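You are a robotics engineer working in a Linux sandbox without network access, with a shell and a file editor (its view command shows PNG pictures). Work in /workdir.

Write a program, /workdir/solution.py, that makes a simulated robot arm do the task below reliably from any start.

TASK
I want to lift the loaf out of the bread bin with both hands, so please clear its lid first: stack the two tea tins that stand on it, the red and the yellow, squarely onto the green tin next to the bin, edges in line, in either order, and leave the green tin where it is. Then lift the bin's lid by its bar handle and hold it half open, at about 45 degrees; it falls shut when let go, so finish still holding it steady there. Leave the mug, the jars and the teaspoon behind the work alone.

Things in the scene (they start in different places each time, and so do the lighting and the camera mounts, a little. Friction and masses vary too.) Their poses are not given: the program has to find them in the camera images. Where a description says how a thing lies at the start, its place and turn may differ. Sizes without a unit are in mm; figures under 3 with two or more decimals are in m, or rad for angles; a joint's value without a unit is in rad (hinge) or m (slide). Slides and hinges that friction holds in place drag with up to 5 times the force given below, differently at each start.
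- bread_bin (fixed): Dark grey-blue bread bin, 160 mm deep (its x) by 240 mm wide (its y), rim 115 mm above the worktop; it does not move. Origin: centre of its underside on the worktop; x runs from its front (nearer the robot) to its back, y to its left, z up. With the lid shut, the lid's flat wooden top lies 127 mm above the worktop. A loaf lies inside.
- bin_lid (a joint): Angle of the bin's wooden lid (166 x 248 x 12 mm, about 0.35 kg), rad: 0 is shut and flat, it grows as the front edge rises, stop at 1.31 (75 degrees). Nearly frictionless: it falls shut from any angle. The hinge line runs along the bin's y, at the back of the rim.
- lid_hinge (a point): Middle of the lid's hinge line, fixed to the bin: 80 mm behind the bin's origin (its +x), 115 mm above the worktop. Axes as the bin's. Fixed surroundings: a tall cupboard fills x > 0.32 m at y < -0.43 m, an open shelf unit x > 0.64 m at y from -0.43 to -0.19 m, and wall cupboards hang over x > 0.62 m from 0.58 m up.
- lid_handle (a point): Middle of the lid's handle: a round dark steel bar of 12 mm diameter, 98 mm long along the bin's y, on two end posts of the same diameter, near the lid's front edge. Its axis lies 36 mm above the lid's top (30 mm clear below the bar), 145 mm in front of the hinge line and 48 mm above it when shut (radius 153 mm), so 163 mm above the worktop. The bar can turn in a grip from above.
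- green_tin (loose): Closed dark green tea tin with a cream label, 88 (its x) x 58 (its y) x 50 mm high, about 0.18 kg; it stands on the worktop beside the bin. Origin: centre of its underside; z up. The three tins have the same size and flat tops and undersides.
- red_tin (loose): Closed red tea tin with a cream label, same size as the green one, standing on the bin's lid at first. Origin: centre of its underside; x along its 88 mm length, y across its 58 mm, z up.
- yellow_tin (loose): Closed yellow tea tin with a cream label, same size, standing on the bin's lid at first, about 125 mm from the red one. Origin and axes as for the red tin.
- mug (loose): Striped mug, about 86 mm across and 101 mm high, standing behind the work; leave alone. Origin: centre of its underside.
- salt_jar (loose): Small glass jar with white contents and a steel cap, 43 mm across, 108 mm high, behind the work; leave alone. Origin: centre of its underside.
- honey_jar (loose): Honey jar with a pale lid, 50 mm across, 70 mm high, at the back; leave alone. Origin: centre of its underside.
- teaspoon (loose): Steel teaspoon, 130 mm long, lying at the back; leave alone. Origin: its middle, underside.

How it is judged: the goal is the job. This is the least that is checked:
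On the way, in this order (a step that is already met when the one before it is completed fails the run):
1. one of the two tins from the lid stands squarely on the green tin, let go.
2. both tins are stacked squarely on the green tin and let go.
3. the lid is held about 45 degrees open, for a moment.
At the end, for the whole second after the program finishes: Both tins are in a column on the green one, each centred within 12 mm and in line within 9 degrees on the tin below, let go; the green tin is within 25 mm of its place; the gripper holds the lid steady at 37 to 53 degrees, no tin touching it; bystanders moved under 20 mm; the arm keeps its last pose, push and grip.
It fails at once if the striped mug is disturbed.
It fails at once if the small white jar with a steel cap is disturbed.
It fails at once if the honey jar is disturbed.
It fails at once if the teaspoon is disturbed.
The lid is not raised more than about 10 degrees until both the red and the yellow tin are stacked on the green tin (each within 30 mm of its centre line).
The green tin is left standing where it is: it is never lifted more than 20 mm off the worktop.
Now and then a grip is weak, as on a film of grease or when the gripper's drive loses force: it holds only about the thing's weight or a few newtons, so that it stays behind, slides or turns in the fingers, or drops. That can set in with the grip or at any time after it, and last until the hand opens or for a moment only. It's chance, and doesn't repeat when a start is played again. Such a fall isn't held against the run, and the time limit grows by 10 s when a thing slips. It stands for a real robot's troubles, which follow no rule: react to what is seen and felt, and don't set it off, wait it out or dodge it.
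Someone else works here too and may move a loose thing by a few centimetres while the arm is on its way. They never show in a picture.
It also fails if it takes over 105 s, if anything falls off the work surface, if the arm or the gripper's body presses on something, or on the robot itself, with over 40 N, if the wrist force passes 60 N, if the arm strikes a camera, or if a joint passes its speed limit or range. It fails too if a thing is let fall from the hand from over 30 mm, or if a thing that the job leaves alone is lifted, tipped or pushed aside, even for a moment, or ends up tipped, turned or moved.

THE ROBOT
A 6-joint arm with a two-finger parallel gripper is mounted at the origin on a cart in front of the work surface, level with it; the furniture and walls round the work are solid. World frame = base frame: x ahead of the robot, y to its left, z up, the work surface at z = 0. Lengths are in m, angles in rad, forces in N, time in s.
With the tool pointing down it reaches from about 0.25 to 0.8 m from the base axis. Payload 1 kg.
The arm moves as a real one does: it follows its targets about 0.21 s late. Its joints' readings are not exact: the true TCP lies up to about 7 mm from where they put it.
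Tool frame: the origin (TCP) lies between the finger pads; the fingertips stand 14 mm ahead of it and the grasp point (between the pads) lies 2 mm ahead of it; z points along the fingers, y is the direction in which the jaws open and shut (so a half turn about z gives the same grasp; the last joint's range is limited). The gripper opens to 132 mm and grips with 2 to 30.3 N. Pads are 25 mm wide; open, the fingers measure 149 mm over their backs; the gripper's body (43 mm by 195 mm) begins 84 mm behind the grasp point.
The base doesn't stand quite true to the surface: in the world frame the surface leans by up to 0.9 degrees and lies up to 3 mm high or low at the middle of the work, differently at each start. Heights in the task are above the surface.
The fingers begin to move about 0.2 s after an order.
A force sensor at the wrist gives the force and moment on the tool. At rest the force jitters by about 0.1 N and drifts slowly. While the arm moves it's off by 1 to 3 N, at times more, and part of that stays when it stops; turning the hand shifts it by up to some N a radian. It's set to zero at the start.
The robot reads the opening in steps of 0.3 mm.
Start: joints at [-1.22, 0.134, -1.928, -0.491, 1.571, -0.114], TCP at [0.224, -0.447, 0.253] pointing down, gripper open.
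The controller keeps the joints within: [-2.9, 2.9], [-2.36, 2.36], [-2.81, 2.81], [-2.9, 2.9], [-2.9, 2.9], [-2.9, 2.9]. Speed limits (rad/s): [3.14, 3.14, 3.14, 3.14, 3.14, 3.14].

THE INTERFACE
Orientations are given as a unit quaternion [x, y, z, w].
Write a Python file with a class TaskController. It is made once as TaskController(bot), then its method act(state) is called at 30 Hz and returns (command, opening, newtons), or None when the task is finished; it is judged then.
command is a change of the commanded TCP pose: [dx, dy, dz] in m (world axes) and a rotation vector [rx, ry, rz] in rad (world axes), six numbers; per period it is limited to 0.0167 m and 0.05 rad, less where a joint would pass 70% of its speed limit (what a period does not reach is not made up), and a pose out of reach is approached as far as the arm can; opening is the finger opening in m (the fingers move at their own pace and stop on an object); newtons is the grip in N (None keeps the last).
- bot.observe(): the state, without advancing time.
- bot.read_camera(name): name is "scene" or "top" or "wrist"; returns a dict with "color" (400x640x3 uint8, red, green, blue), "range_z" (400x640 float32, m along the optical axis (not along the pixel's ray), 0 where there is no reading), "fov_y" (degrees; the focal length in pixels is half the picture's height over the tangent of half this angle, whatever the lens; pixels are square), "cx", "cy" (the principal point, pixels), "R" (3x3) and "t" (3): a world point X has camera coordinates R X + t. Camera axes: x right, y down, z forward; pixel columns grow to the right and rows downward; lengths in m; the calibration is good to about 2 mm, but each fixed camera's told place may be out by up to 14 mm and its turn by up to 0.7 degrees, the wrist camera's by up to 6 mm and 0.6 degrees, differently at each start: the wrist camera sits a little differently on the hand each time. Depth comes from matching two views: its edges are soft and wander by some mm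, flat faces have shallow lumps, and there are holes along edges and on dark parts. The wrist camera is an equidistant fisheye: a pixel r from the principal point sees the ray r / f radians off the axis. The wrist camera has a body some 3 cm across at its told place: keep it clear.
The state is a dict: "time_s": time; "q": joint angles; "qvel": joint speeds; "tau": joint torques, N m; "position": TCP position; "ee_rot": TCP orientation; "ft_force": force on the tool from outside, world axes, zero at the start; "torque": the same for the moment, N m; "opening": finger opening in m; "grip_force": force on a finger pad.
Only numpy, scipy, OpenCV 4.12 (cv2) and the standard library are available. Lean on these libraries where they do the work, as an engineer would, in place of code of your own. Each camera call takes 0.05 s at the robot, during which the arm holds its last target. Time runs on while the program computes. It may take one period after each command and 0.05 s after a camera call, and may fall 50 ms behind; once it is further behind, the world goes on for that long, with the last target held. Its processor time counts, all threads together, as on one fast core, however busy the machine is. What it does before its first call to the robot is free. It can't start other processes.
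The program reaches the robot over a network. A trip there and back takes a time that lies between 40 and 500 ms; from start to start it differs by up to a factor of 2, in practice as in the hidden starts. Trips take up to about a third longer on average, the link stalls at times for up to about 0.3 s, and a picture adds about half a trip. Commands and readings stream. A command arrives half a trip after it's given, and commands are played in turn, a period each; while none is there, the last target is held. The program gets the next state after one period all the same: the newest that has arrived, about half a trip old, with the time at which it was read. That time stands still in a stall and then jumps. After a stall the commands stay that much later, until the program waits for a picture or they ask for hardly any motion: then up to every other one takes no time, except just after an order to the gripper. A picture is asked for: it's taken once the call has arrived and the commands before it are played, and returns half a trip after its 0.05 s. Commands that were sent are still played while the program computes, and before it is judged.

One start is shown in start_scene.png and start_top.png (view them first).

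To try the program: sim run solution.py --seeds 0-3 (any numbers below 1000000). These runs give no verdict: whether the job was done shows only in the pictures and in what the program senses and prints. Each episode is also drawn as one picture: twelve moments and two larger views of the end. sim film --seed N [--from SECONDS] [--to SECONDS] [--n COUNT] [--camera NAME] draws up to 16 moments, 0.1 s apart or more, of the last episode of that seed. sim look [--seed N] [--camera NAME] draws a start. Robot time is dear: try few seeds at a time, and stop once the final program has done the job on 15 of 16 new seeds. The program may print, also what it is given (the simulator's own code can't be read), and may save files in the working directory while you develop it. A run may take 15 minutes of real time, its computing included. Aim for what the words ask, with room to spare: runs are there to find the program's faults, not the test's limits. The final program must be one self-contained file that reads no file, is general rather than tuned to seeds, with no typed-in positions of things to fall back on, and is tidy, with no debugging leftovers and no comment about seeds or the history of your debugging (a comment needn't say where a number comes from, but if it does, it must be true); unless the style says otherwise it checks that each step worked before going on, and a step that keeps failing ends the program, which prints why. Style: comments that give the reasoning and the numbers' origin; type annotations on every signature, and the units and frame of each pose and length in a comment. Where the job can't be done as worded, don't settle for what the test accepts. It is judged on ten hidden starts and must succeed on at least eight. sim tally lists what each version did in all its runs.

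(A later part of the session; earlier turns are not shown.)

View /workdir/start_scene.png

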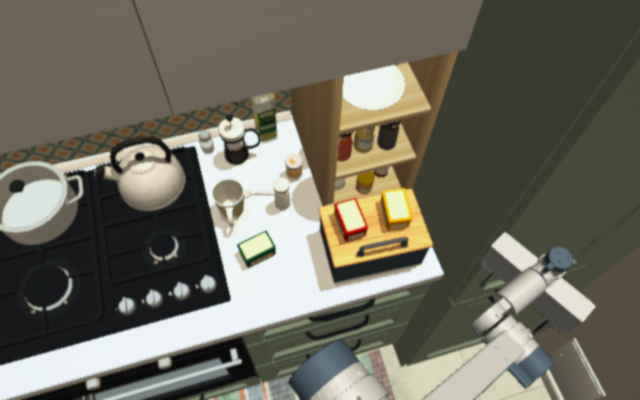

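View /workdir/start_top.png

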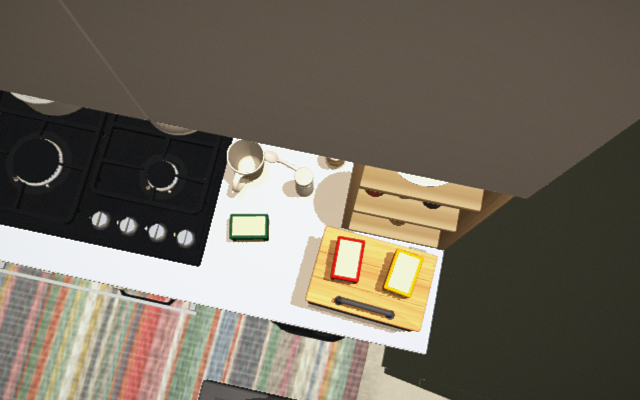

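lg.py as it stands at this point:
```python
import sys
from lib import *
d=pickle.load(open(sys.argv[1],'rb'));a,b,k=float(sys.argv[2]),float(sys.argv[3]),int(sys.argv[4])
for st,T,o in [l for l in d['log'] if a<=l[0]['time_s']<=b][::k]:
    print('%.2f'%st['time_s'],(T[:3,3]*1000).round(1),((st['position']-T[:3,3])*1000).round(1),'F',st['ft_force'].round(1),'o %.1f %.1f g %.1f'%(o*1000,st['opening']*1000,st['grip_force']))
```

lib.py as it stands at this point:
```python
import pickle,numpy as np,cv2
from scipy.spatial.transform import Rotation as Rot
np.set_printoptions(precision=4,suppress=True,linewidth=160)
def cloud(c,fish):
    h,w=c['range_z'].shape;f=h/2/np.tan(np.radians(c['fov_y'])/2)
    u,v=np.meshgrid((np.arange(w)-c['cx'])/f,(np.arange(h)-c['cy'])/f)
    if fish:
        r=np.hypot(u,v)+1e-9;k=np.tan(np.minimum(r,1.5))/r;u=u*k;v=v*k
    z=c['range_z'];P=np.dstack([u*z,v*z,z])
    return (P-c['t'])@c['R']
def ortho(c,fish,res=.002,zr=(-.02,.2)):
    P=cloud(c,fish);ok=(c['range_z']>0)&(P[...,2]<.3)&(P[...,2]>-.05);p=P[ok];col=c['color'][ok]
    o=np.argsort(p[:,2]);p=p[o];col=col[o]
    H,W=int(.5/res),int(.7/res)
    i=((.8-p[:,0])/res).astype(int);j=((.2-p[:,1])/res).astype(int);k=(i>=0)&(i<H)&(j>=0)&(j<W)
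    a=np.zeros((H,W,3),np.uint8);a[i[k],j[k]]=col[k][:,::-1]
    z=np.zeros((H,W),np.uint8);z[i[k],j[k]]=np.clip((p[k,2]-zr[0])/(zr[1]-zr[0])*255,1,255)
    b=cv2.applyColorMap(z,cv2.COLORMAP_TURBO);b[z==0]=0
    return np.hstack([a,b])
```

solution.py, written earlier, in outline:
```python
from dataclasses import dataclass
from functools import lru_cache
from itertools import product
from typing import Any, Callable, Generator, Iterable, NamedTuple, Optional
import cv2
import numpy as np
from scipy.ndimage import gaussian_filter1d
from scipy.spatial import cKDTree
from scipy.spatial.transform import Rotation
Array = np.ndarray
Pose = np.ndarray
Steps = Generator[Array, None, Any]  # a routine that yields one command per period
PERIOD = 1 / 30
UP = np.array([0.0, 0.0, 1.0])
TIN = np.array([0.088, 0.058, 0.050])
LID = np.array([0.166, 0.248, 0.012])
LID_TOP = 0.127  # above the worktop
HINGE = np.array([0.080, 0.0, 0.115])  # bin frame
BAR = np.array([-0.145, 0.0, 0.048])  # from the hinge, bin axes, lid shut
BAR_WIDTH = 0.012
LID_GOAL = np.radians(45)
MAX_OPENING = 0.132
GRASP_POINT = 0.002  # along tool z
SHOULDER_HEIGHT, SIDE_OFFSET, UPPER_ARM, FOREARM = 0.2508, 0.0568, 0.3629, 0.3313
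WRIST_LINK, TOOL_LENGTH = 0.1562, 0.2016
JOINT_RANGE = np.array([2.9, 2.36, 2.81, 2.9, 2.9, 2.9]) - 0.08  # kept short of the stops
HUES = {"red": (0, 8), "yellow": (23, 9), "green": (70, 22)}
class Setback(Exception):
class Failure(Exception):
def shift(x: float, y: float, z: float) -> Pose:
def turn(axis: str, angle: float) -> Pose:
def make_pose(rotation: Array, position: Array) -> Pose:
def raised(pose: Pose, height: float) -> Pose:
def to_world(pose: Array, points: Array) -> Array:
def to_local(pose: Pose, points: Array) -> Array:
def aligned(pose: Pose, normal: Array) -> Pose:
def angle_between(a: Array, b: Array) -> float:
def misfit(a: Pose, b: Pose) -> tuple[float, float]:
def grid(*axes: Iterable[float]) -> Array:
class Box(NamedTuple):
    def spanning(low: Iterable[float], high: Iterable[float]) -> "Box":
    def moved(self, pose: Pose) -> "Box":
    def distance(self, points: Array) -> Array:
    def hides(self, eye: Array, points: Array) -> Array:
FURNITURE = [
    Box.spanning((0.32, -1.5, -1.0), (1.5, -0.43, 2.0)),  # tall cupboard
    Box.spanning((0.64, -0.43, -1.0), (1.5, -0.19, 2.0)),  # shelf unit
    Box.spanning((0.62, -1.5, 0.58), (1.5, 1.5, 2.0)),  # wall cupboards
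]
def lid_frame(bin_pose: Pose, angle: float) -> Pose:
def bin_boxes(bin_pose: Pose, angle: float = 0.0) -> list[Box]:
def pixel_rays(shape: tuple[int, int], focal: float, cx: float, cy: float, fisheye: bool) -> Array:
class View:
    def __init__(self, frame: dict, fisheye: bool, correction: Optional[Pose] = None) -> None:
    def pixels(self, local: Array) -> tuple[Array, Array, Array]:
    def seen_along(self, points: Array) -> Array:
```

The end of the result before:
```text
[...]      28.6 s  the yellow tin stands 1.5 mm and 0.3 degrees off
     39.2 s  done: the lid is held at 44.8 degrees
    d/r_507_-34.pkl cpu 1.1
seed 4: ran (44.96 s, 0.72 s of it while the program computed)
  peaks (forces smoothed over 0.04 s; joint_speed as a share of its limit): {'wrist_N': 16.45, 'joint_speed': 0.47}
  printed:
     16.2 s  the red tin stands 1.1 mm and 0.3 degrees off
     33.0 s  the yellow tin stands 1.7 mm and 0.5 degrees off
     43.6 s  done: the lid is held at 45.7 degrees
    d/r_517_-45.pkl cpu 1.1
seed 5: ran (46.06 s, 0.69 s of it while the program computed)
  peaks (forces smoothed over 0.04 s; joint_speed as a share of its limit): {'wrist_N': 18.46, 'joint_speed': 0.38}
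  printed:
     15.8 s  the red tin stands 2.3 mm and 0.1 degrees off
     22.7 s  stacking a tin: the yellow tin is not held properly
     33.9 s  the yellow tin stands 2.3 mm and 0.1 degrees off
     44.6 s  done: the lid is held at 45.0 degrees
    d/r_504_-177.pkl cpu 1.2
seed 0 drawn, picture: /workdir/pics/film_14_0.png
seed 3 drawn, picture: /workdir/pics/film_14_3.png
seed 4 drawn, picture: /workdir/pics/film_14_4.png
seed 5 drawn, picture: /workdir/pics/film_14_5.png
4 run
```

```bash
cd /workdir; python3 lg.py d/r_504_-177.pkl 19 23.2 3;echo;  python3 lg.py d/r_524_-47.pkl 31 38 5; cat > pk.py <<'E'
import sys
from lib import *
for f in sys.argv[1:]:
    d=pickle.load(open(f,'rb'));t=np.array([l[0]['time_s'] for l in d['log']]);F=np.array([l[0]['ft_force'] for l in d['log']])
    e=np.linalg.norm(F[8:]-F[:-8],axis=1);out=[]
    for k in range(5):
        i=e.argmax();out.append('%.1fs:%.0fN'%(t[i+8],e[i]));e[max(0,i-40):i+40]=0
    print(f,out)
E
python3 pk.py d/r_*
```

View /workdir/pics/film_14_4.png

```text
19.02 [ 530.4 -235.8  189.9] [-0.8 -0.9 21.6] F [-1.3 -1.6 -0.1] o 82.0 82.0 g 0.0
19.12 [ 530.4 -235.8  180.1] [ 0.3 -1.5 30.2] F [-1.2 -1.7 -0.2] o 82.0 82.0 g 0.0
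19.22 [ 530.4 -235.8  170.4] [ 1.7 -2.4 38. ] F [-0.8 -1.6  0.7] o 82.0 82.0 g 0.0
19.32 [ 530.4 -235.8  161.7] [ 1.3 -2.1 39.1] F [-1.  -2.1  0.2] o 82.0 82.0 g 0.0
19.43 [ 530.4 -235.8  157.7] [ 0.4 -1.6 32.2] F [-1.  -2.1  0.6] o 82.0 82.0 g 0.0
19.52 [ 530.4 -235.8  157.4] [ 0.2 -1.5 23.6] F [-0.9 -1.6 -0.6] o 82.0 82.0 g 0.0
19.61 [ 530.4 -235.8  157.4] [ 0.  -1.4 15. ] F [-0.9 -1.2 -0.3] o 79.0 82.0 g 0.0
19.73 [ 530.4 -235.8  157.4] [-0.3 -1.2  6.5] F [-1.  -1.3 -0.1] o 70.0 82.0 g 0.0
19.82 [ 530.4 -235.8  157.4] [-0.3 -1.3  3.1] F [-0.9 -1.7 -0.2] o 61.0 82.0 g 0.0
19.91 [ 530.4 -235.8  157.4] [-0.1 -1.4  2.2] F [-1.  -1.8 -0. ] o 52.0 82.0 g 0.0
20.02 [ 530.4 -235.8  157.4] [ 0.1 -1.3  1.8] F [-1.  -2.2  0.1] o 0.0 80.6 g 0.0
20.12 [ 530.4 -235.8  157.4] [ 0.2 -0.9  1.5] F [-1.4 -1.7  0.1] o 0.0 72.9 g 0.0
20.23 [ 530.4 -235.8  157.4] [ 0.2 -0.7  1.2] F [-1.  -1.7  0.2] o 0.0 64.1 g 0.0
20.32 [ 530.4 -235.8  157.4] [ 0.2 -0.6  1.2] F [-1.7 -2.1  0.8] o 0.0 58.0 g 16.0
20.43 [ 530.4 -235.8  157.4] [ 0.2 -0.6  1.1] F [-2.  -2.   0.8] o 0.0 58.0 g 16.0
20.49 [ 530.4 -235.8  159.6] [ 0.3 -0.6 -1.1] F [-1.4 -1.5  0.7] o 0.0 58.0 g 14.7
20.62 [ 530.4 -235.8  166.9] [ 0.3 -0.6 -8.3] F [-1.3 -1.5  0.3] o 0.0 58.0 g 12.0
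20.73 [ 530.4 -235.8  175.2] [  0.3  -0.6 -16.7] F [-1.4 -1.4  0.5] o 0.0 58.0 g 12.0
20.82 [ 530.4 -235.8  179. ] [  0.3  -0.6 -20.5] F [-1.3 -1.2  0.4] o 0.0 58.0 g 12.0
20.91 [ 530.4 -235.8  179.4] [ -0.8   0.  -21.5] F [-0.3 -2.7  0.6] o 0.0 58.0 g 12.0
21.02 [ 530.4 -235.8  179.4] [ -2.5   1.  -17.1] F [-1.4 -1.3 -0.4] o 0.0 58.0 g 12.0
21.12 [ 530.4 -235.8  179.4] [-0.9  0.1 -8. ] F [-0.4 -1.7 -0.2] o 0.0 58.0 g 12.0
21.20 [ 530.4 -235.8  179.4] [-0.1 -0.4 -3.3] F [-0.7 -1.8  0.1] o 0.0 58.0 g 12.0
21.32 [ 530.4 -235.8  179.4] [-0.1 -0.4 -0.8] F [-0.3 -1.6 -0.7] o 0.0 58.0 g 12.0
21.71 [ 530.4 -235.8  179.4] [ 0.1 -0.5  0.6] F [-1.1 -1.5 -1.1] o 0.0 58.0 g 12.0
21.81 [ 530.4 -235.8  179.4] [ 0.1 -0.5  0.7] F [-1.1 -1.4 -0.9] o 82.0 58.0 g 12.0
21.88 [ 530.4 -235.8  179.4] [ 0.1 -0.5  0.8] F [-1.  -1.4 -0.9] o 82.0 58.0 g 12.0
21.98 [ 530.4 -235.8  179.4] [ 0.1 -0.5  0.8] F [-1.1 -1.3 -1. ] o 82.0 58.0 g 12.0
22.09 [ 530.4 -235.8  179.4] [ 0.1 -0.5  0.9] F [-0.8 -1.2 -1.2] o 82.0 58.0 g 12.0
22.21 [ 530.4 -235.8  179.4] [ 0.2 -0.6  1. ] F [-0.8 -1.7  0.1] o 82.0 60.8 g 0.0
22.30 [ 530.4 -235.8  179.5] [ 0.4 -0.7  1.2] F [-0.8 -1.3 -0.1] o 82.0 76.7 g 0.0
22.41 [ 530.4 -235.8  186.3] [ 0.4 -0.7 -5.5] F [-0.9 -1.6  0. ] o 82.0 81.4 g 0.0
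22.50 [ 530.4 -235.8  204.9] [  0.4  -0.7 -24.2] F [-0.9 -1.5  0.1] o 82.0 82.0 g 0.0
22.60 [ 530.4 -235.8  216.3] [  0.4  -0.7 -35.5] F [-0.8 -1.5  0.2] o 82.0 82.0 g 0.0
22.70 [ 530.4 -235.8  217.4] [ -0.1  -0.4 -35.1] F [-1.  -1.2 -0.5] o 82.0 82.0 g 0.0
22.81 [ 530.4 -235.8  217.4] [ -0.2  -0.3 -25.5] F [-0.9 -1.4 -0.6] o 82.0 82.0 g 0.0
22.91 [ 530.4 -235.8  217.4] [  0.8  -0.9 -11.6] F [-1.7 -1.5  0.6] o 82.0 82.0 g 0.0
23.00 [ 530.4 -235.8  217.4] [ 1.2 -1.1 -3.5] F [-1.  -1.5 -0. ] o 82.0 82.0 g 0.0
23.10 [ 530.4 -235.8  217.2] [ 0.6 -0.7 -0.8] F [-1.  -1.8 -0.4] o 82.0 82.0 g 0.0

31.01 [460.4 -41.  164.3] [ 0.1 -0.3  0.6] F [ 2.7 -1.1  0.7] o 14.0 47.3 g 0.0
31.16 [460.4 -41.  164.3] [ 0.1 -0.3  0.5] F [ 2.6 -0.9  0.7] o 0.0 36.0 g 0.0
31.33 [460.4 -41.  164.3] [ 0.1 -0.3  0.5] F [ 2.7 -1.   0.8] o 0.0 20.6 g 0.0
31.49 [460.4 -41.  164.3] [-1.  -0.1 -0.3] F [-9.9 -1.9 13. ] o 0.0 11.8 g 8.9
31.67 [460.3 -41.  164.5] [-0.9 -0.1 -0.5] F [-11.3  -1.6  13. ] o 0.0 11.8 g 9.0
31.82 [460.2 -41.  164.6] [-0.7 -0.1 -0.6] F [-11.1  -1.6  13.2] o 0.0 11.8 g 9.0
32.00 [460.  -41.  164.7] [-0.6 -0.1 -0.7] F [-11.1  -1.5  13.1] o 0.0 11.8 g 9.0
32.17 [460.4 -41.1 166.3] [-0.9 -0.1 -2.3] F [-11.3  -1.6  13.1] o 0.0 11.8 g 9.0
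32.33 [461.9 -41.3 171.5] [-2.5  0.1 -7.5] F [-11.3  -1.6  13.2] o 0.0 11.8 g 9.0
32.49 [463.9 -41.5 176.9] [ -4.6   0.3 -12.8] F [ 7.9 -4.4 -0.2] o 0.0 11.8 g 9.0
32.65 [466.2 -41.7 182.2] [ -6.2   0.5 -16. ] F [13.  -4.1 -6.5] o 0.0 11.8 g 9.0
32.83 [468.6 -41.9 187.3] [ -6.6   0.5 -15.6] F [14.5 -2.2 -7.8] o 0.0 11.8 g 9.0
33.00 [471.3 -42.2 192.4] [ -7.2   0.5 -15.7] F [14.9 -0.9 -8.1] o 0.0 11.8 g 9.0
33.16 [474.2 -42.5 197.3] [ -8.    0.5 -16.1] F [15.9  0.9 -9.5] o 0.0 11.8 g 9.0
33.32 [477.2 -42.7 202.1] [ -8.8   0.5 -16.7] F [14.6  2.2 -8.8] o 0.0 11.8 g 9.0
33.49 [480.4 -43.  206.8] [ -9.5   0.4 -16.8] F [12.9  4.5 -8.7] o 0.0 11.6 g 9.0
33.67 [483.7 -43.3 211.4] [-10.3   0.4 -17. ] F [ 7.   2.8 -5.8] o 0.0 11.8 g 9.0
33.83 [487.1 -43.6 216. ] [-11.    0.4 -16.9] F [ 3.4  3.2 -2.9] o 0.0 11.8 g 9.1
34.01 [490.7 -43.9 220.4] [ -8.5   0.1 -11.9] F [ 9.3  0.8 -7.4] o 0.0 11.8 g 9.0
34.17 [494.4 -44.3 224.6] [ -8.8   0.1 -11.4] F [ 7.8  0.4 -7.6] o 0.0 11.8 g 9.0
34.33 [498.3 -44.6 228.7] [ -9.7   0.1 -11.7] F [ 6.9  0.7 -7.4] o 0.0 11.8 g 9.0
34.39 [502.3 -45.  232.7] [-12.2   0.4 -13.7] F [ 8.5 -0.3 -9.1] o 0.0 11.8 g 9.0
34.67 [506.6 -45.4 236.4] [-10.7   0.2 -10.8] F [ 16.3  -0.8 -16.2] o 0.0 11.8 g 9.1
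34.84 [511.  -45.9 240. ] [-12.9   0.3 -11.6] F [ 14.1  -0.9 -15.8] o 0.0 11.8 g 9.0
35.01 [515.4 -46.3 243.3] [-13.7   0.4 -10.4] F [ 12.9  -0.9 -15.3] o 0.0 11.8 g 8.5
35.15 [520.  -46.7 246.6] [-15.    0.5 -10.2] F [ 12.   -1.6 -14.8] o 0.0 11.8 g 9.0
35.33 [524.7 -47.2 249.7] [-15.1   0.4  -9.3] F [  9.   -1.  -11.8] o 0.0 11.8 g 9.0
35.51 [529.5 -47.6 252.6] [-14.9   0.4  -8.2] F [ 7.  -0.9 -9.9] o 0.0 11.8 g 9.0
35.67 [534.2 -48.1 255.4] [-14.5   0.3  -7.2] F [ 3.9 -1.2 -5.8] o 0.0 11.8 g 9.0
35.83 [536.2 -48.3 256.5] [-10.9  -0.   -4.5] F [ 0.2 -1.7 -1.2] o 0.0 11.8 g 9.0
36.00 [536.3 -48.3 256.5] [-5.8 -0.6 -1.4] F [-1.6 -3.3  3.2] o 0.0 11.8 g 9.0
36.17 [536.3 -48.3 256.6] [-1.4 -1.   1.1] F [-1.9 -3.8  3.9] o 0.0 11.8 g 9.0
36.33 [536.2 -48.3 256.6] [ 0.3 -1.1  2. ] F [-1.8 -3.7  3.5] o 0.0 11.8 g 9.0
36.48 [536.2 -48.3 256.6] [ 0.7 -1.2  2.2] F [-1.9 -3.8  3.4] o 0.0 11.8 g 9.0
36.67 [536.2 -48.3 256.6] [ 0.8 -1.2  2.2] F [-2.  -3.8  3.9] o 0.0 11.8 g 9.0
36.84 [536.2 -48.3 256.6] [ 0.8 -1.2  2.2] F [-2.1 -3.9  3.5] o 0.0 11.8 g 9.0
37.24 [536.2 -48.3 256.6] [ 0.8 -1.2  2.2] F [-2.1 -3.7  3.4] o 0.0 11.8 g 9.0
37.41 [536.2 -48.3 256.6] [ 0.8 -1.2  2.2] F [-1.9 -3.6  3.6] o 0.0 11.8 g 9.0
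d/r_504_-177.pkl ['41.9s:28N', '14.2s:14N', '32.8s:12N', '38.5s:11N', '39.9s:8N']
d/r_507_-34.pkl ['36.6s:34N', '34.4s:25N', '14.9s:10N', '27.5s:10N', '8.2s:6N']
d/r_514_-285.pkl ['34.4s:25N', '37.2s:22N', '14.1s:11N', '28.4s:9N', '7.8s:6N']
d/r_517_-45.pkl ['38.8s:13N', '41.8s:12N', '14.6s:10N', '31.9s:8N', '23.4s:6N']
d/r_520_-274.pkl ['33.2s:27N', '36.4s:16N', '27.6s:13N', '14.7s:12N', '35.0s:11N']
d/r_523_-47.pkl ['34.2s:43N', '32.4s:41N', '13.1s:10N', '25.8s:10N', '7.6s:6N']
d/r_524_-47.pkl ['32.5s:32N', '34.6s:12N', '25.6s:10N', '36.0s:9N', '13.1s:8N']
```

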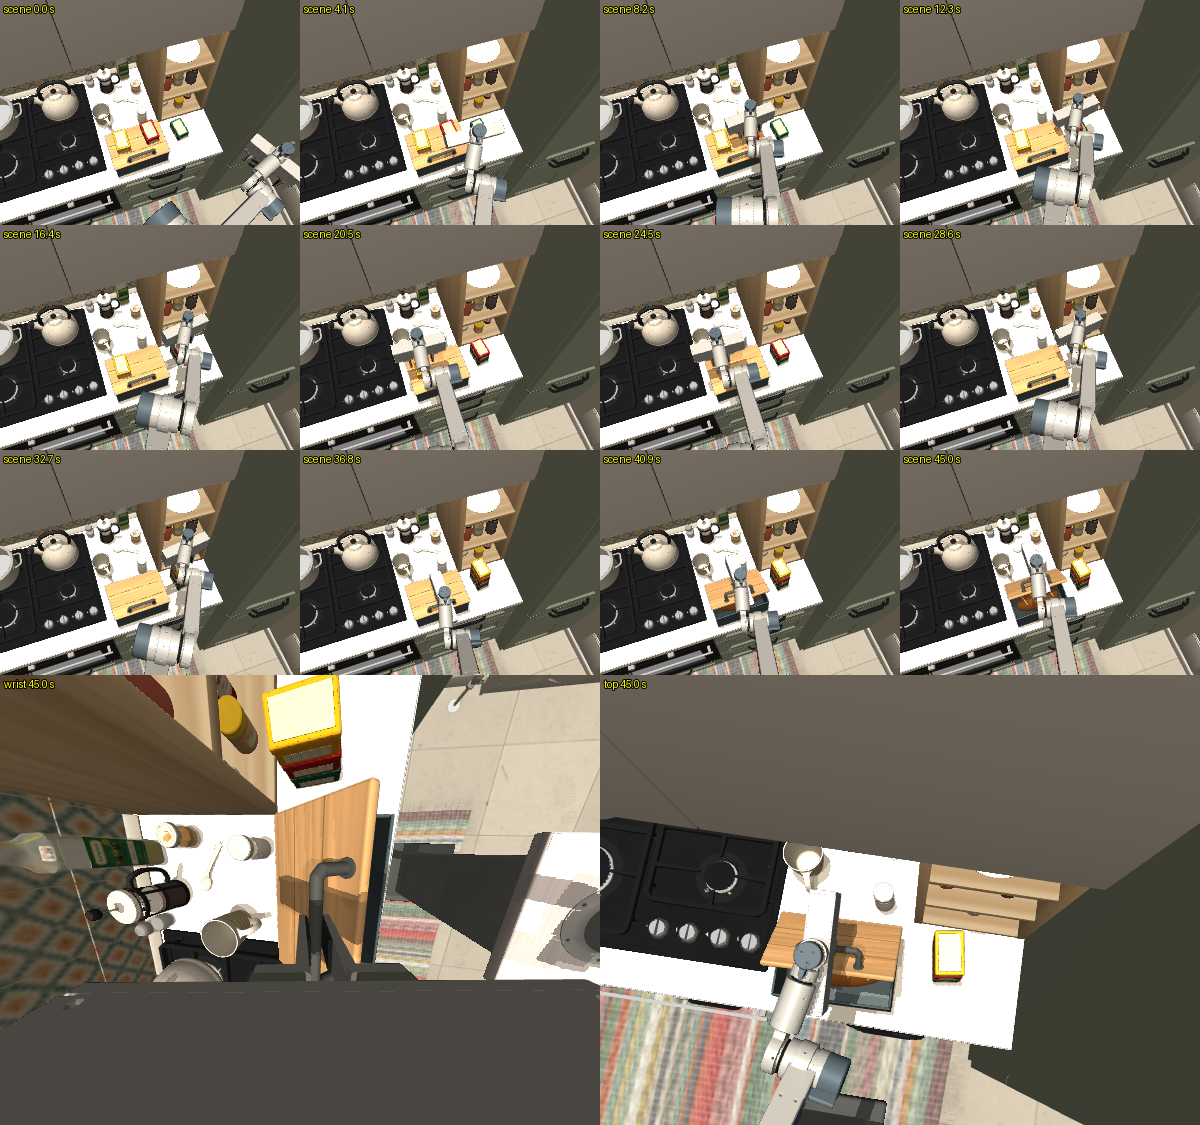

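```bash
cd /workdir; cat > t3.py <<'E'
from solution import *
import pickle,time,sys
np.set_printoptions(precision=3,suppress=True,linewidth=160)
d=pickle.load(open('d/r_524_-47.pkl','rb'));view=View(d['pics'][2][2],True);mount=d['mount']
rng=np.random.default_rng(1);bad=0;res=[]
def route_gap(a,b,ob,o,h):
    r=plan_route(a,b,ob,o,h);T=np.concatenate([interpolate(x,y,np.linspace(0,1,60)) for x,y in zip([a]+r,r)])
    return ob.clearance(T,o,h).min()
start=make_pose(Rotation.from_quat(d['log'][0][0]['ee_rot']).as_matrix(),d['log'][0][0]['position'])
for it in range(200):
    c=TaskController(None)
    while True:
        B=shift(rng.uniform(.5,.53),rng.choice([rng.uniform(-.295,-.17),rng.uniform(-.09,-.02)]),0);B=B@turn('z',np.arctan2(B[1,3],B[0,3])*0+rng.uniform(-.3,.2))
        G=shift(rng.uniform(.44,.59),rng.uniform(-.37,.08),.025)@turn('z',rng.uniform(-3,3))
        gp=to_world(G,TIN_POINTS);lp=to_world(B,grid((-.083,.083),(-.124,.124),(.1,)))
        if min(f.distance(lp).min() for f in FURNITURE)>.005 and bin_boxes(B)[0].distance(gp).min()>.025 and min(f.distance(gp).min() for f in FURNITURE)>.03: break
    c.bin=B;c.tins={'green':G}
    for n,s in(('red',1),('yellow',-1)): c.tins[n]=B@shift(rng.uniform(.012,.03),s*.0625+rng.uniform(-.005,.005),.152)@turn('z',rng.uniform(-.2,.2))
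    now=shift(.4,max((B[1,3]+G[1,3])/2,-.29),.3)@hand_down(0,.3);gaps=[route_gap(start,now,c.obstacles(),.132,None)]
    try:
        for k in range(2):
            P={n:plan_grasp(c.tins[n],c.seat(),c.obstacles(n)) for n in c.tins if n not in c.column};P={n:g for n,g in P.items() if g}
            if not P: raise Setback('nograsp%d'%k)
            n=max(P,key=lambda n:P[n].merit);g=P[n];ob=c.obstacles(n)
            gaps+=[route_gap(now,c.hover(g.tool,c.tins[n]),c.obstacles(),g.opening,None),ob.clearance(g.tool[None],g.opening)[0]]
            c.load=Load(n,g.held,g.width,None);c.arm.target=g.tool;pl=c.placing(c.seat())
            pk=plan_peek(pl,g.held,g.width,c.tins[c.column[-1]],ob,view,mount,False)
            gaps+=[route_gap(raised(g.tool,.022),pk,ob,g.width,g.held),route_gap(pk,raised(pl,.025),ob,g.width,g.held),ob.clearance(pl[None],g.width+.024)[0]]
            c.tins[n]=c.seat();c.column.append(n);now=raised(pl,.06);res.append((np.degrees(lean(pl)),np.linalg.norm((pk-pl)[:2,3]),(pk-pl)[2,3],g.width))
        h=plan_bar_grip(B,Obstacles(c.fixed_boxes()+c.tin_boxes(),c.clutter),now);gaps.append(route_gap(now,raised(on_bar(B,0,h),.06),c.obstacles(),.05,None))
        if min(gaps[1:])<.012: print(it,B[:2,3],G[:2,3],(np.array(gaps)*1000).round())
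    except (Setback,Failure) as e: print(it,'FAIL',e,B[:2,3],G[:2,3],G[:2,0])
print(gaps[0],np.percentile(res,[50,75,90,100],axis=0))
E
time python3 t3.py
```

```bash
cd /workdir; cat > src/drop.py <<'E'

_B2=TaskController
class TaskController(_B2):
    n=0;left=0;done=False
    def act(s,st):
        r=super().act(st)
        if r is None: return r
        if not s.done and s.load and s.arm.gripped and len(s.column)==LEVEL:
            if np.linalg.norm(st['position'][:2]-s.seat()[:2,3])<DIST: s.done=True;s.left=9;s.w=s.load.width;s.say('TEST: letting go')
        if s.left: s.left-=1;return r[0],s.w+.005,r[2]
        return r
E
mkd(){ (cat dev.py; echo "LEVEL,DIST=$1,$2"; cat src/drop.py) > drop.py; }; mkd 1 0.16; sim run drop.py --seeds 6-7; mkd 2 0.11;  sim run drop.py --seeds 8-9
```

```text
26 FAIL nograsp0 [ 0.51  -0.056] [ 0.558 -0.345] [-0.074 -0.997]
30 [ 0.526 -0.051] [ 0.563 -0.245] [ 7. 20. 20. 20. 20. 11. 11. 20. 20. 20. 11. 20.]
41 FAIL nograsp0 [ 0.52  -0.074] [ 0.55  -0.344] [0.998 0.057]
58 [ 0.512 -0.286] [ 0.476 -0.057] [ 7. 20. 20. 20. 20. 20.  7.  7.  7. 20. 20. 20.]
149 [ 0.512 -0.286] [0.5   0.032] [ 7. 19. 19. 19. 20. 20. 10. 10. 10. 20. 20. 20.]
162 [ 0.515 -0.285] [ 0.527 -0.065] [ 7. 20. 19. 20. 20. 20. 12. 12. 12. 20. 20. 20.]
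179 [ 0.522 -0.29 ] [ 0.456 -0.026] [ 7. 20. 19. 20. 20. 20.  4.  4.  4. 20. 20. 20.]
198 [ 0.526 -0.282] [0.562 0.039] [ 7. 20. 18. 20. 20. 20. 10. 10. 10. 20. 20. 20.]
0.007499619175897587 [[ 0.     0.021  0.065  0.058]
 [ 7.5    0.03   0.065  0.058]
 [15.     0.034  0.065  0.088]
 [52.5    0.081  0.1    0.088]]

real	1m2.428s
user	1m2.802s
sys	0m0.122s
```

```text
seed 6: ran (31.44 s, 0.41 s of it while the program computed)
  peaks (forces smoothed over 0.04 s; joint_speed as a share of its limit): {'wrist_N': 2.97, 'joint_speed': 0.38}
  printed:
      9.2 s  TEST: letting go
     10.0 s  stacking a tin: it slipped out of the fingers
     12.2 s  the red tin is not seen
     13.6 s  the red tin is not seen
     14.6 s  the red tin is not seen
     14.6 s  stacking a tin: the red tin is lost
     15.9 s  the red tin is not seen
     17.4 s  the red tin is not seen
     18.5 s  the red tin is not seen
     18.5 s  stacking a tin: the red tin is lost
     19.9 s  the red tin is not seen
     21.3 s  the red tin is not seen
     22.4 s  the red tin is not seen
     22.4 s  stacking a tin: the red tin is lost
     23.7 s  the red tin is not seen
     25.1 s  the red tin is not seen
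     26.2 s  the red tin is not seen
     26.2 s  stacking a tin: the red tin is lost
     27.6 s  the red tin is not seen
     29.0 s  the red tin is not seen
     30.1 s  the red tin is not seen
     30.1 s  stacking a tin: the red tin is lost
     30.1 s  giving up: stacking a tin failed 6 times
    d/r_521_-45.pkl cpu 0.8
seed 7: ran (29.32 s, 0.86 s of it while the program computed)
  peaks (forces smoothed over 0.04 s; joint_speed as a share of its limit): {'wrist_N': 11.57, 'joint_speed': 0.55}
  printed:
      9.9 s  TEST: letting go
     10.7 s  stacking a tin: it slipped out of the fingers
     27.9 s  the red tin stands 2.2 mm and 0.1 degrees off
     27.9 s  giving up: no room for the hand to stack the yellow tin
    d/r_508_-261.pkl cpu 1.1
seed 6 drawn, picture: /workdir/pics/film_16_6.png
seed 7 drawn, picture: /workdir/pics/film_16_7.png
2 run
seed 8: ran (46.34 s, 0.73 s of it while the program computed)
  peaks (forces smoothed over 0.04 s; joint_speed as a share of its limit): {'wrist_N': 10.27, 'joint_speed': 0.25}
  printed:
     16.3 s  the yellow tin stands 1.7 mm and 0.5 degrees off
     24.2 s  TEST: letting go
     25.0 s  stacking a tin: it slipped out of the fingers
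     27.1 s  the red tin is not seen
     28.5 s  the red tin is not seen
     29.5 s  the red tin is not seen
     29.5 s  stacking a tin: the red tin is lost
     30.9 s  the red tin is not seen
     32.3 s  the red tin is not seen
     33.4 s  the red tin is not seen
     33.4 s  stacking a tin: the red tin is lost
     34.8 s  the red tin is not seen
     36.1 s  the red tin is not seen
     37.2 s  the red tin is not seen
     37.2 s  stacking a tin: the red tin is lost
     38.6 s  the red tin is not seen
     40.0 s  the red tin is not seen
     41.0 s  the red tin is not seen
     41.0 s  stacking a tin: the red tin is lost
     42.4 s  the red tin is not seen
     43.8 s  the red tin is not seen
     44.9 s  the red tin is not seen
     44.9 s  stacking a tin: the red tin is lost
     44.9 s  giving up: stacking a tin failed 6 times
    d/r_517_-31.pkl cpu 1.2
seed 9: ran (30.21 s, 0.97 s of it while the program computed)
  peaks (forces smoothed over 0.04 s; joint_speed as a share of its limit): {'wrist_N': 11.42, 'joint_speed': 0.36}
  printed:
     15.0 s  the yellow tin stands 2.2 mm and 0.5 degrees off
     22.4 s  TEST: letting go
     23.6 s  stacking a tin: the red tin is not seen between the fingers
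     23.7 s  stacking a tin: it slipped out of the fingers
     25.6 s  the red tin's pose is not clear
     27.0 s  the yellow tin has been knocked out of line
     28.7 s  the yellow tin stands 6.9 mm and 0.2 degrees off
     28.7 s  giving up: no room for the hand to stack the red tin
    d/r_537_-91.pkl cpu 1.2
seed 8 drawn, picture: /workdir/pics/film_18_8.png
seed 9 drawn, picture: /workdir/pics/film_18_9.png
2 run
```

View /workdir/pics/film_16_6.png

View /workdir/pics/film_16_7.png

View /workdir/pics/film_18_8.png

View /workdir/pics/film_18_9.png

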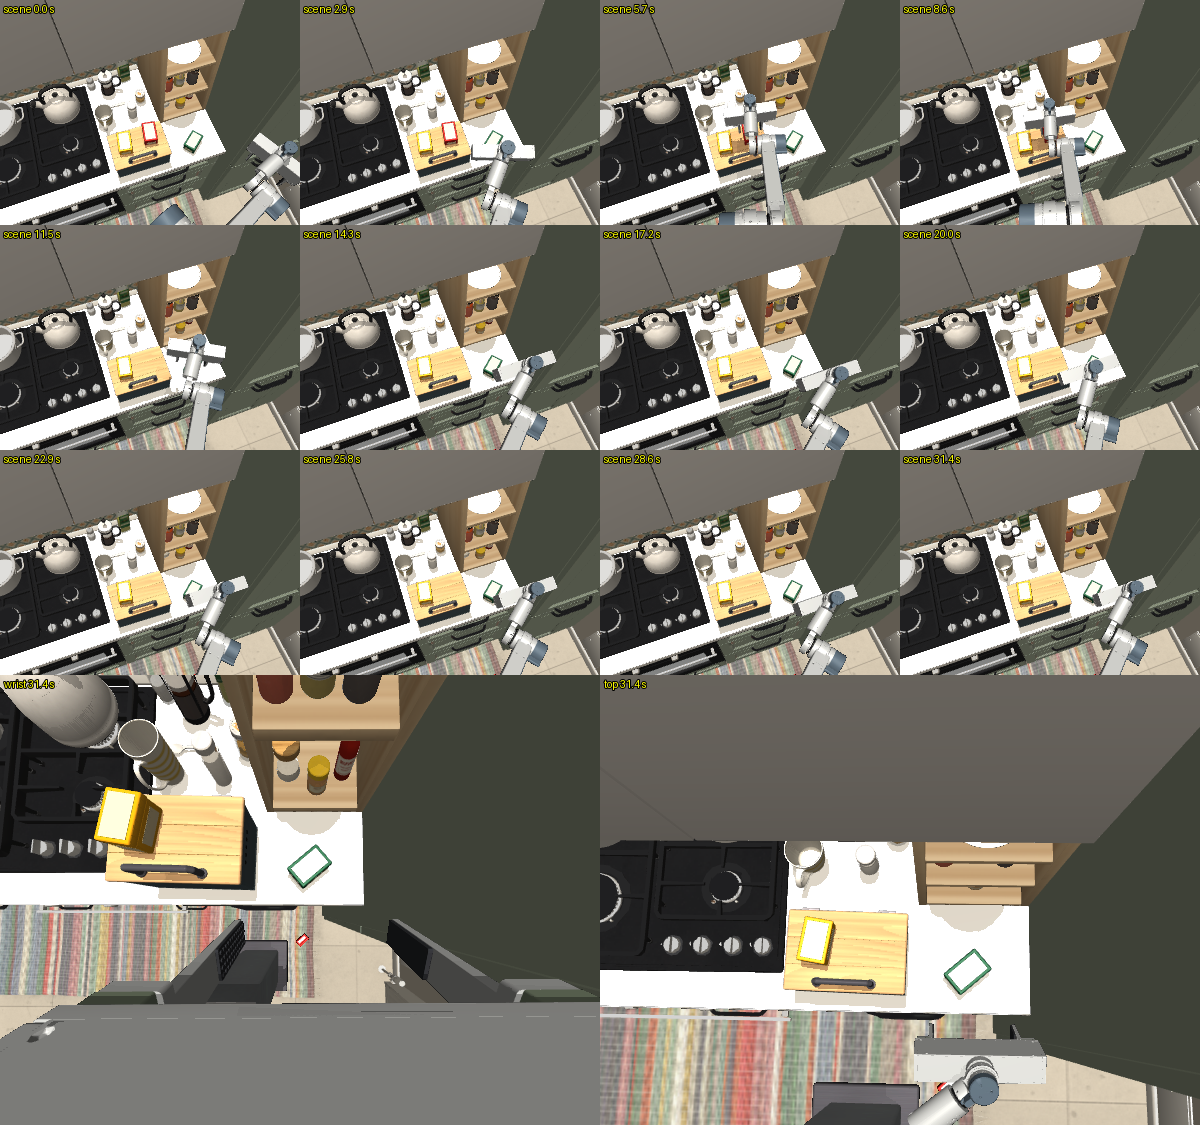

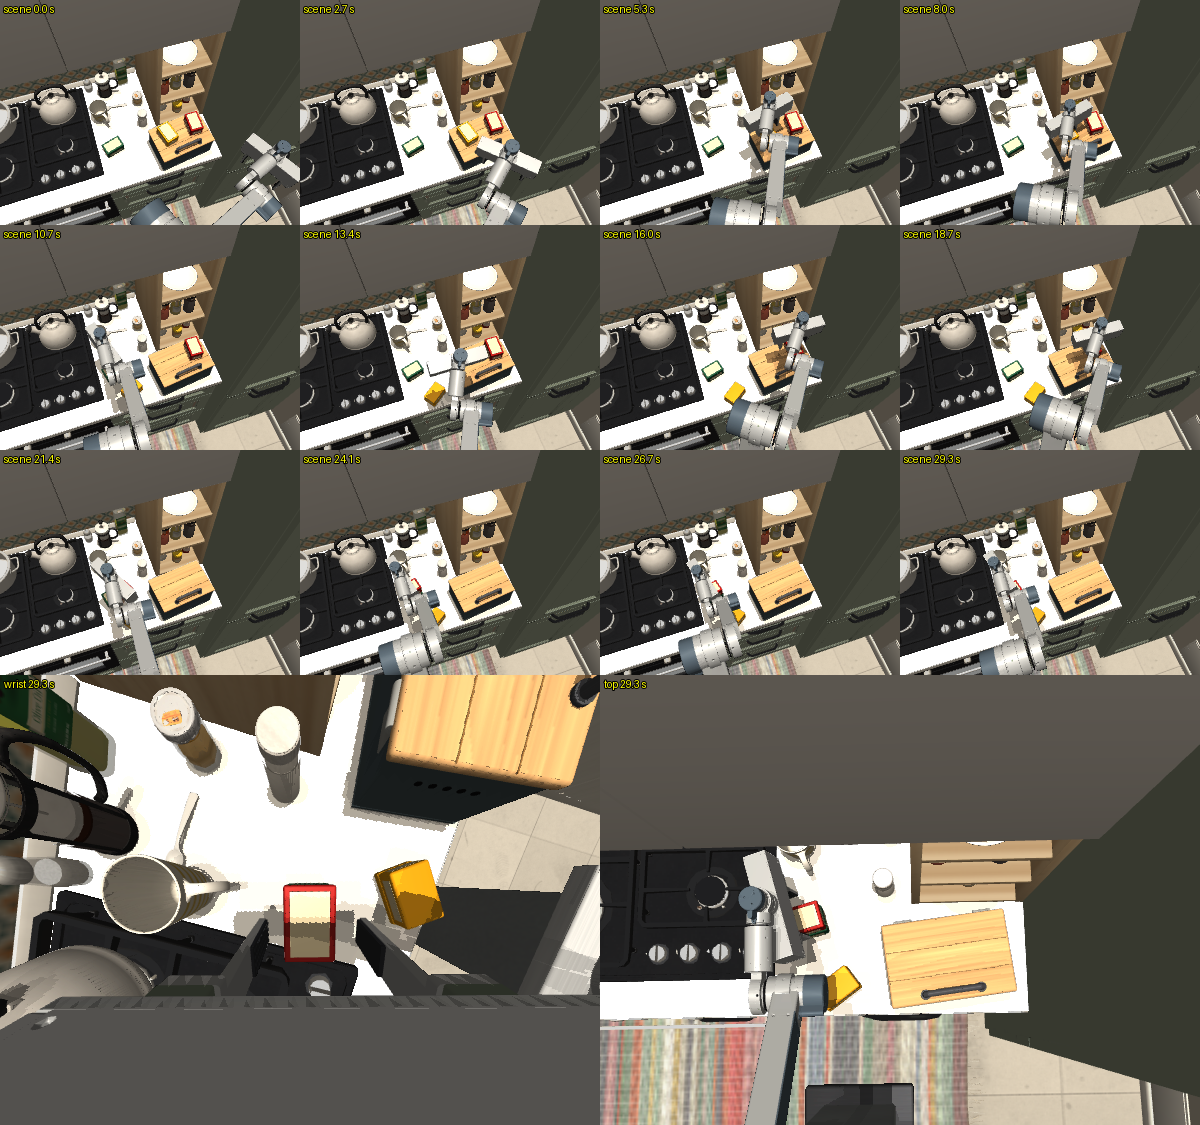

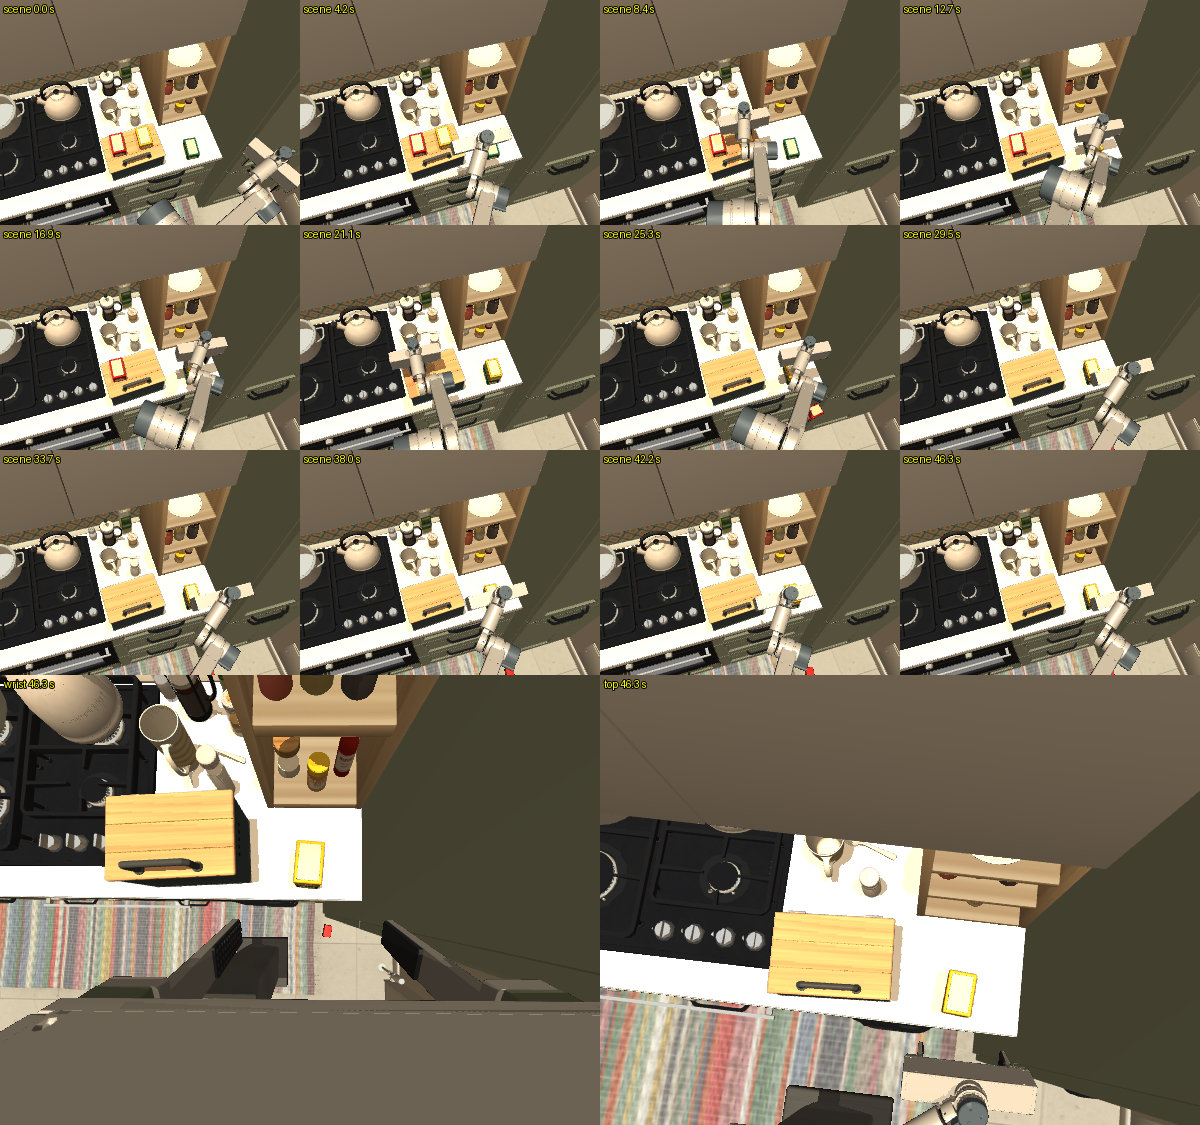

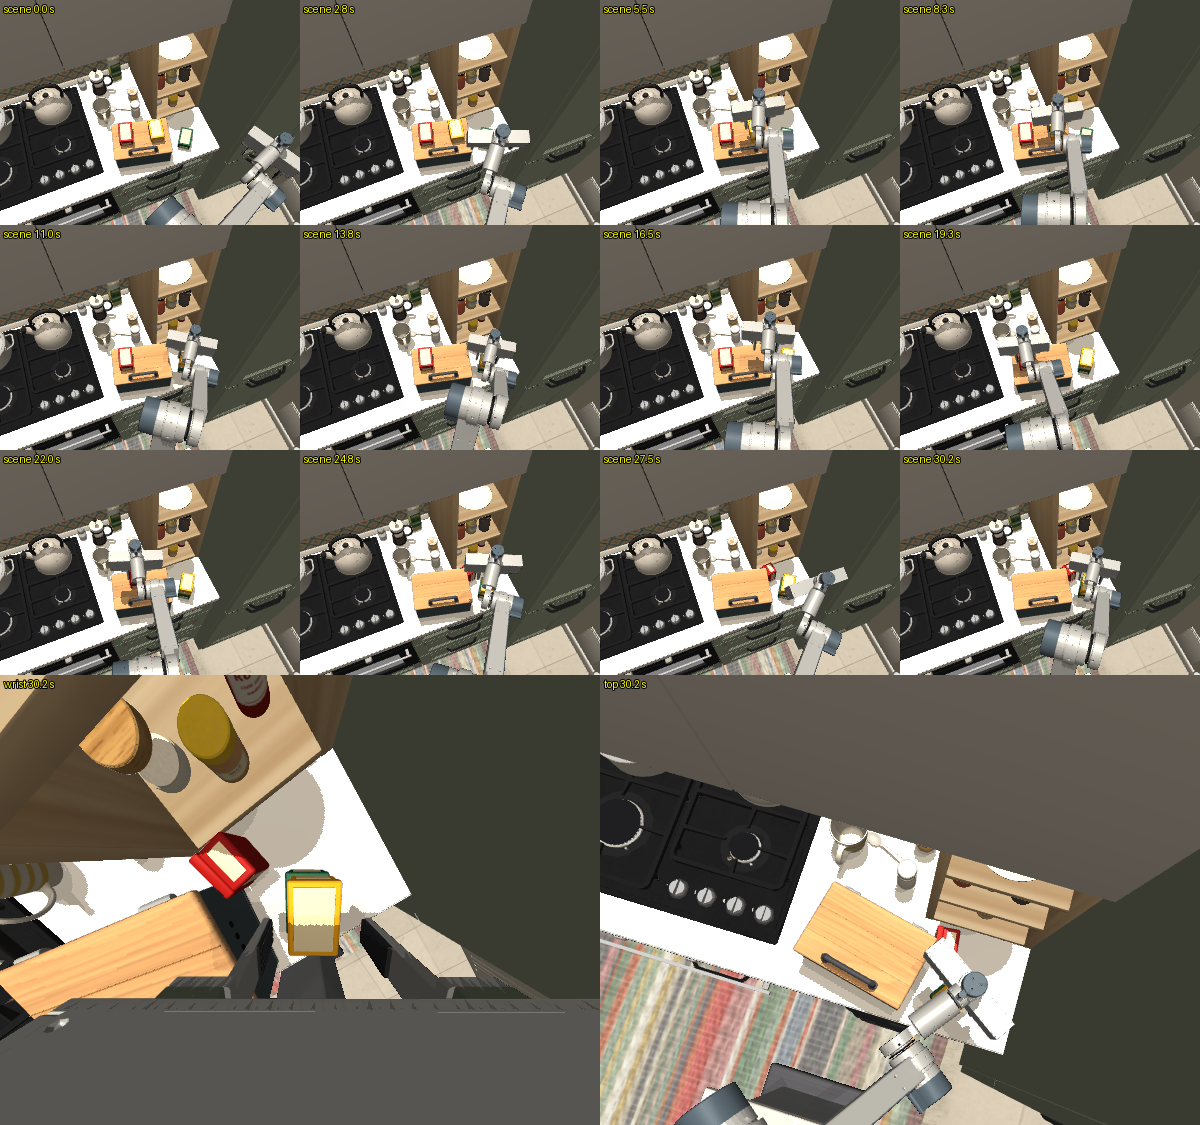

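```bash
cd /workdir; cat > t4.py <<'E'
from solution import *
import pickle,glob
np.set_printoptions(precision=3,suppress=True,linewidth=160)
for f in sorted(glob.glob('d/r_*')):
    d=pickle.load(open(f,'rb'));v=View(d['pics'][2][2],True,d['corr']);P=v.cloud
    w=P[(abs(P[:,1]+.43)<.02)&(P[:,2]>.15)&(P[:,2]<.35)&(P[:,0]>.42)&(P[:,0]<.62)]
    s=P[(abs(P[:,0]-.64)<.03)&(P[:,2]>.18)&(P[:,2]<.4)&(P[:,1]>-.41)&(P[:,1]<-.18)]
    print(f,len(w),np.percentile(w[:,1],[10,50,90]) if len(w) else None,len(s),np.percentile(s[:,0],[3,20]) if len(s) else None, 'binyaw %.2f z %.4f'%(np.arctan2(d['bin'][1,0],d['bin'][0,0]),d['bin'][2,3]))
    c=TaskController(None);c.bin=d['bin']
    for n in HUES: c.tins[n]=c.find_tin(v,n)
    print('   ',[(to_local(c.bin,c.tins[n][:3,3])[:2],c.tins[n][:2,3]) for n in HUES])
for f,n in(('d/r_508_-261.pkl','yellow'),('d/r_537_-91.pkl','red')):
    d=pickle.load(open(f,'rb'));print(d['tins'][n],d['bin'][2,3])
E
python3 t4.py
```

```text
d/r_504_-177.pkl 1519 [-0.445 -0.443 -0.441] 548 [0.642 0.643] binyaw -0.03 z 0.0018
    [(array([0.024, 0.063]), array([ 0.53 , -0.116])), (array([ 0.025, -0.057]), array([ 0.527, -0.235])), (array([-0.024,  0.259]), array([0.488, 0.081]))]
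d/r_507_-34.pkl 4506 [-0.441 -0.439 -0.437] 541 [0.638 0.641] binyaw -0.09 z -0.0012
    [(array([0.021, 0.061]), array([0.534, 0.024])), (array([ 0.021, -0.061]), array([ 0.523, -0.098])), (array([-0.033, -0.259]), array([ 0.451, -0.29 ]))]
d/r_508_-261.pkl 2793 [-0.442 -0.44  -0.438] 1301 [0.638 0.641] binyaw 0.13 z 0.0035
    [(array([ 0.017, -0.064]), array([ 0.533, -0.323])), (array([0.018, 0.061]), array([ 0.519, -0.199])), (array([0.117, 0.283]), array([0.589, 0.034]))]
d/r_514_-285.pkl 3371 [-0.438 -0.436 -0.434] 1346 [0.642 0.644] binyaw 0.10 z 0.0060
    [(array([ 0.024, -0.06 ]), array([ 0.545, -0.342])), (array([0.017, 0.066]), array([ 0.524, -0.218])), (array([0.101, 0.272]), array([ 0.586, -0.005]))]
d/r_517_-31.pkl 4634 [-0.439 -0.437 -0.435] 545 [0.64  0.641] binyaw 0.04 z 0.0025
    [(array([0.017, 0.057]), array([0.532, 0.026])), (array([ 0.014, -0.058]), array([ 0.535, -0.089])), (array([-0.057, -0.265]), array([ 0.472, -0.299]))]
d/r_517_-45.pkl 3989 [-0.438 -0.436 -0.434] 1214 [0.642 0.645] binyaw 0.03 z 0.0073
    [(array([ 0.021, -0.067]), array([ 0.541, -0.111])), (array([0.021, 0.057]), array([0.537, 0.013])), (array([ 0.038, -0.225]), array([ 0.563, -0.269]))]
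d/r_520_-274.pkl 4108 [-0.442 -0.44  -0.439] 1009 [0.639 0.641] binyaw 0.07 z 0.0008
    [(array([0.02 , 0.065]), array([ 0.536, -0.208])), (array([ 0.02 , -0.057]), array([ 0.545, -0.329])), (array([-0.006,  0.218]), array([ 0.5  , -0.057]))]
d/r_521_-45.pkl 4490 [-0.439 -0.437 -0.436] 103 [0.643 0.644] binyaw -0.02 z 0.0065
    [(array([ 0.023, -0.058]), array([ 0.543, -0.104])), (array([0.013, 0.055]), array([0.536, 0.009])), (array([-0.03 , -0.253]), array([ 0.485, -0.298]))]
d/r_523_-47.pkl 3495 [-0.44  -0.438 -0.437] 1130 [0.641 0.644] binyaw -0.10 z 0.0073
    [(array([0.022, 0.064]), array([0.553, 0.014])), (array([ 0.011, -0.058]), array([ 0.529, -0.107])), (array([-0.012, -0.206]), array([ 0.492, -0.251]))]
d/r_524_-47.pkl 3495 [-0.44  -0.438 -0.437] 1130 [0.641 0.644] binyaw -0.10 z 0.0073
    [(array([0.022, 0.064]), array([0.553, 0.014])), (array([ 0.011, -0.059]), array([ 0.529, -0.107])), (array([-0.012, -0.206]), array([ 0.492, -0.251]))]
d/r_537_-91.pkl 5154 [-0.438 -0.436 -0.434] 1304 [0.643 0.645] binyaw -0.23 z 0.0035
    [(array([0.01 , 0.062]), array([ 0.561, -0.033])), (array([ 0.008, -0.065]), array([ 0.529, -0.156])), (array([ 0.007, -0.206]), array([ 0.496, -0.294]))]
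[[ 0.605 -0.    -0.796  0.458]
 [-0.796  0.    -0.605 -0.03 ]
 [ 0.     1.    -0.     0.024]
 [ 0.     0.     0.     1.   ]] 0.003500000000000031
[[ 0.     0.992 -0.123  0.589]
 [ 0.     0.123  0.992 -0.25 ]
 [ 1.    -0.     0.     0.048]
 [ 0.     0.     0.     1.   ]] 0.0035000000000000586
```

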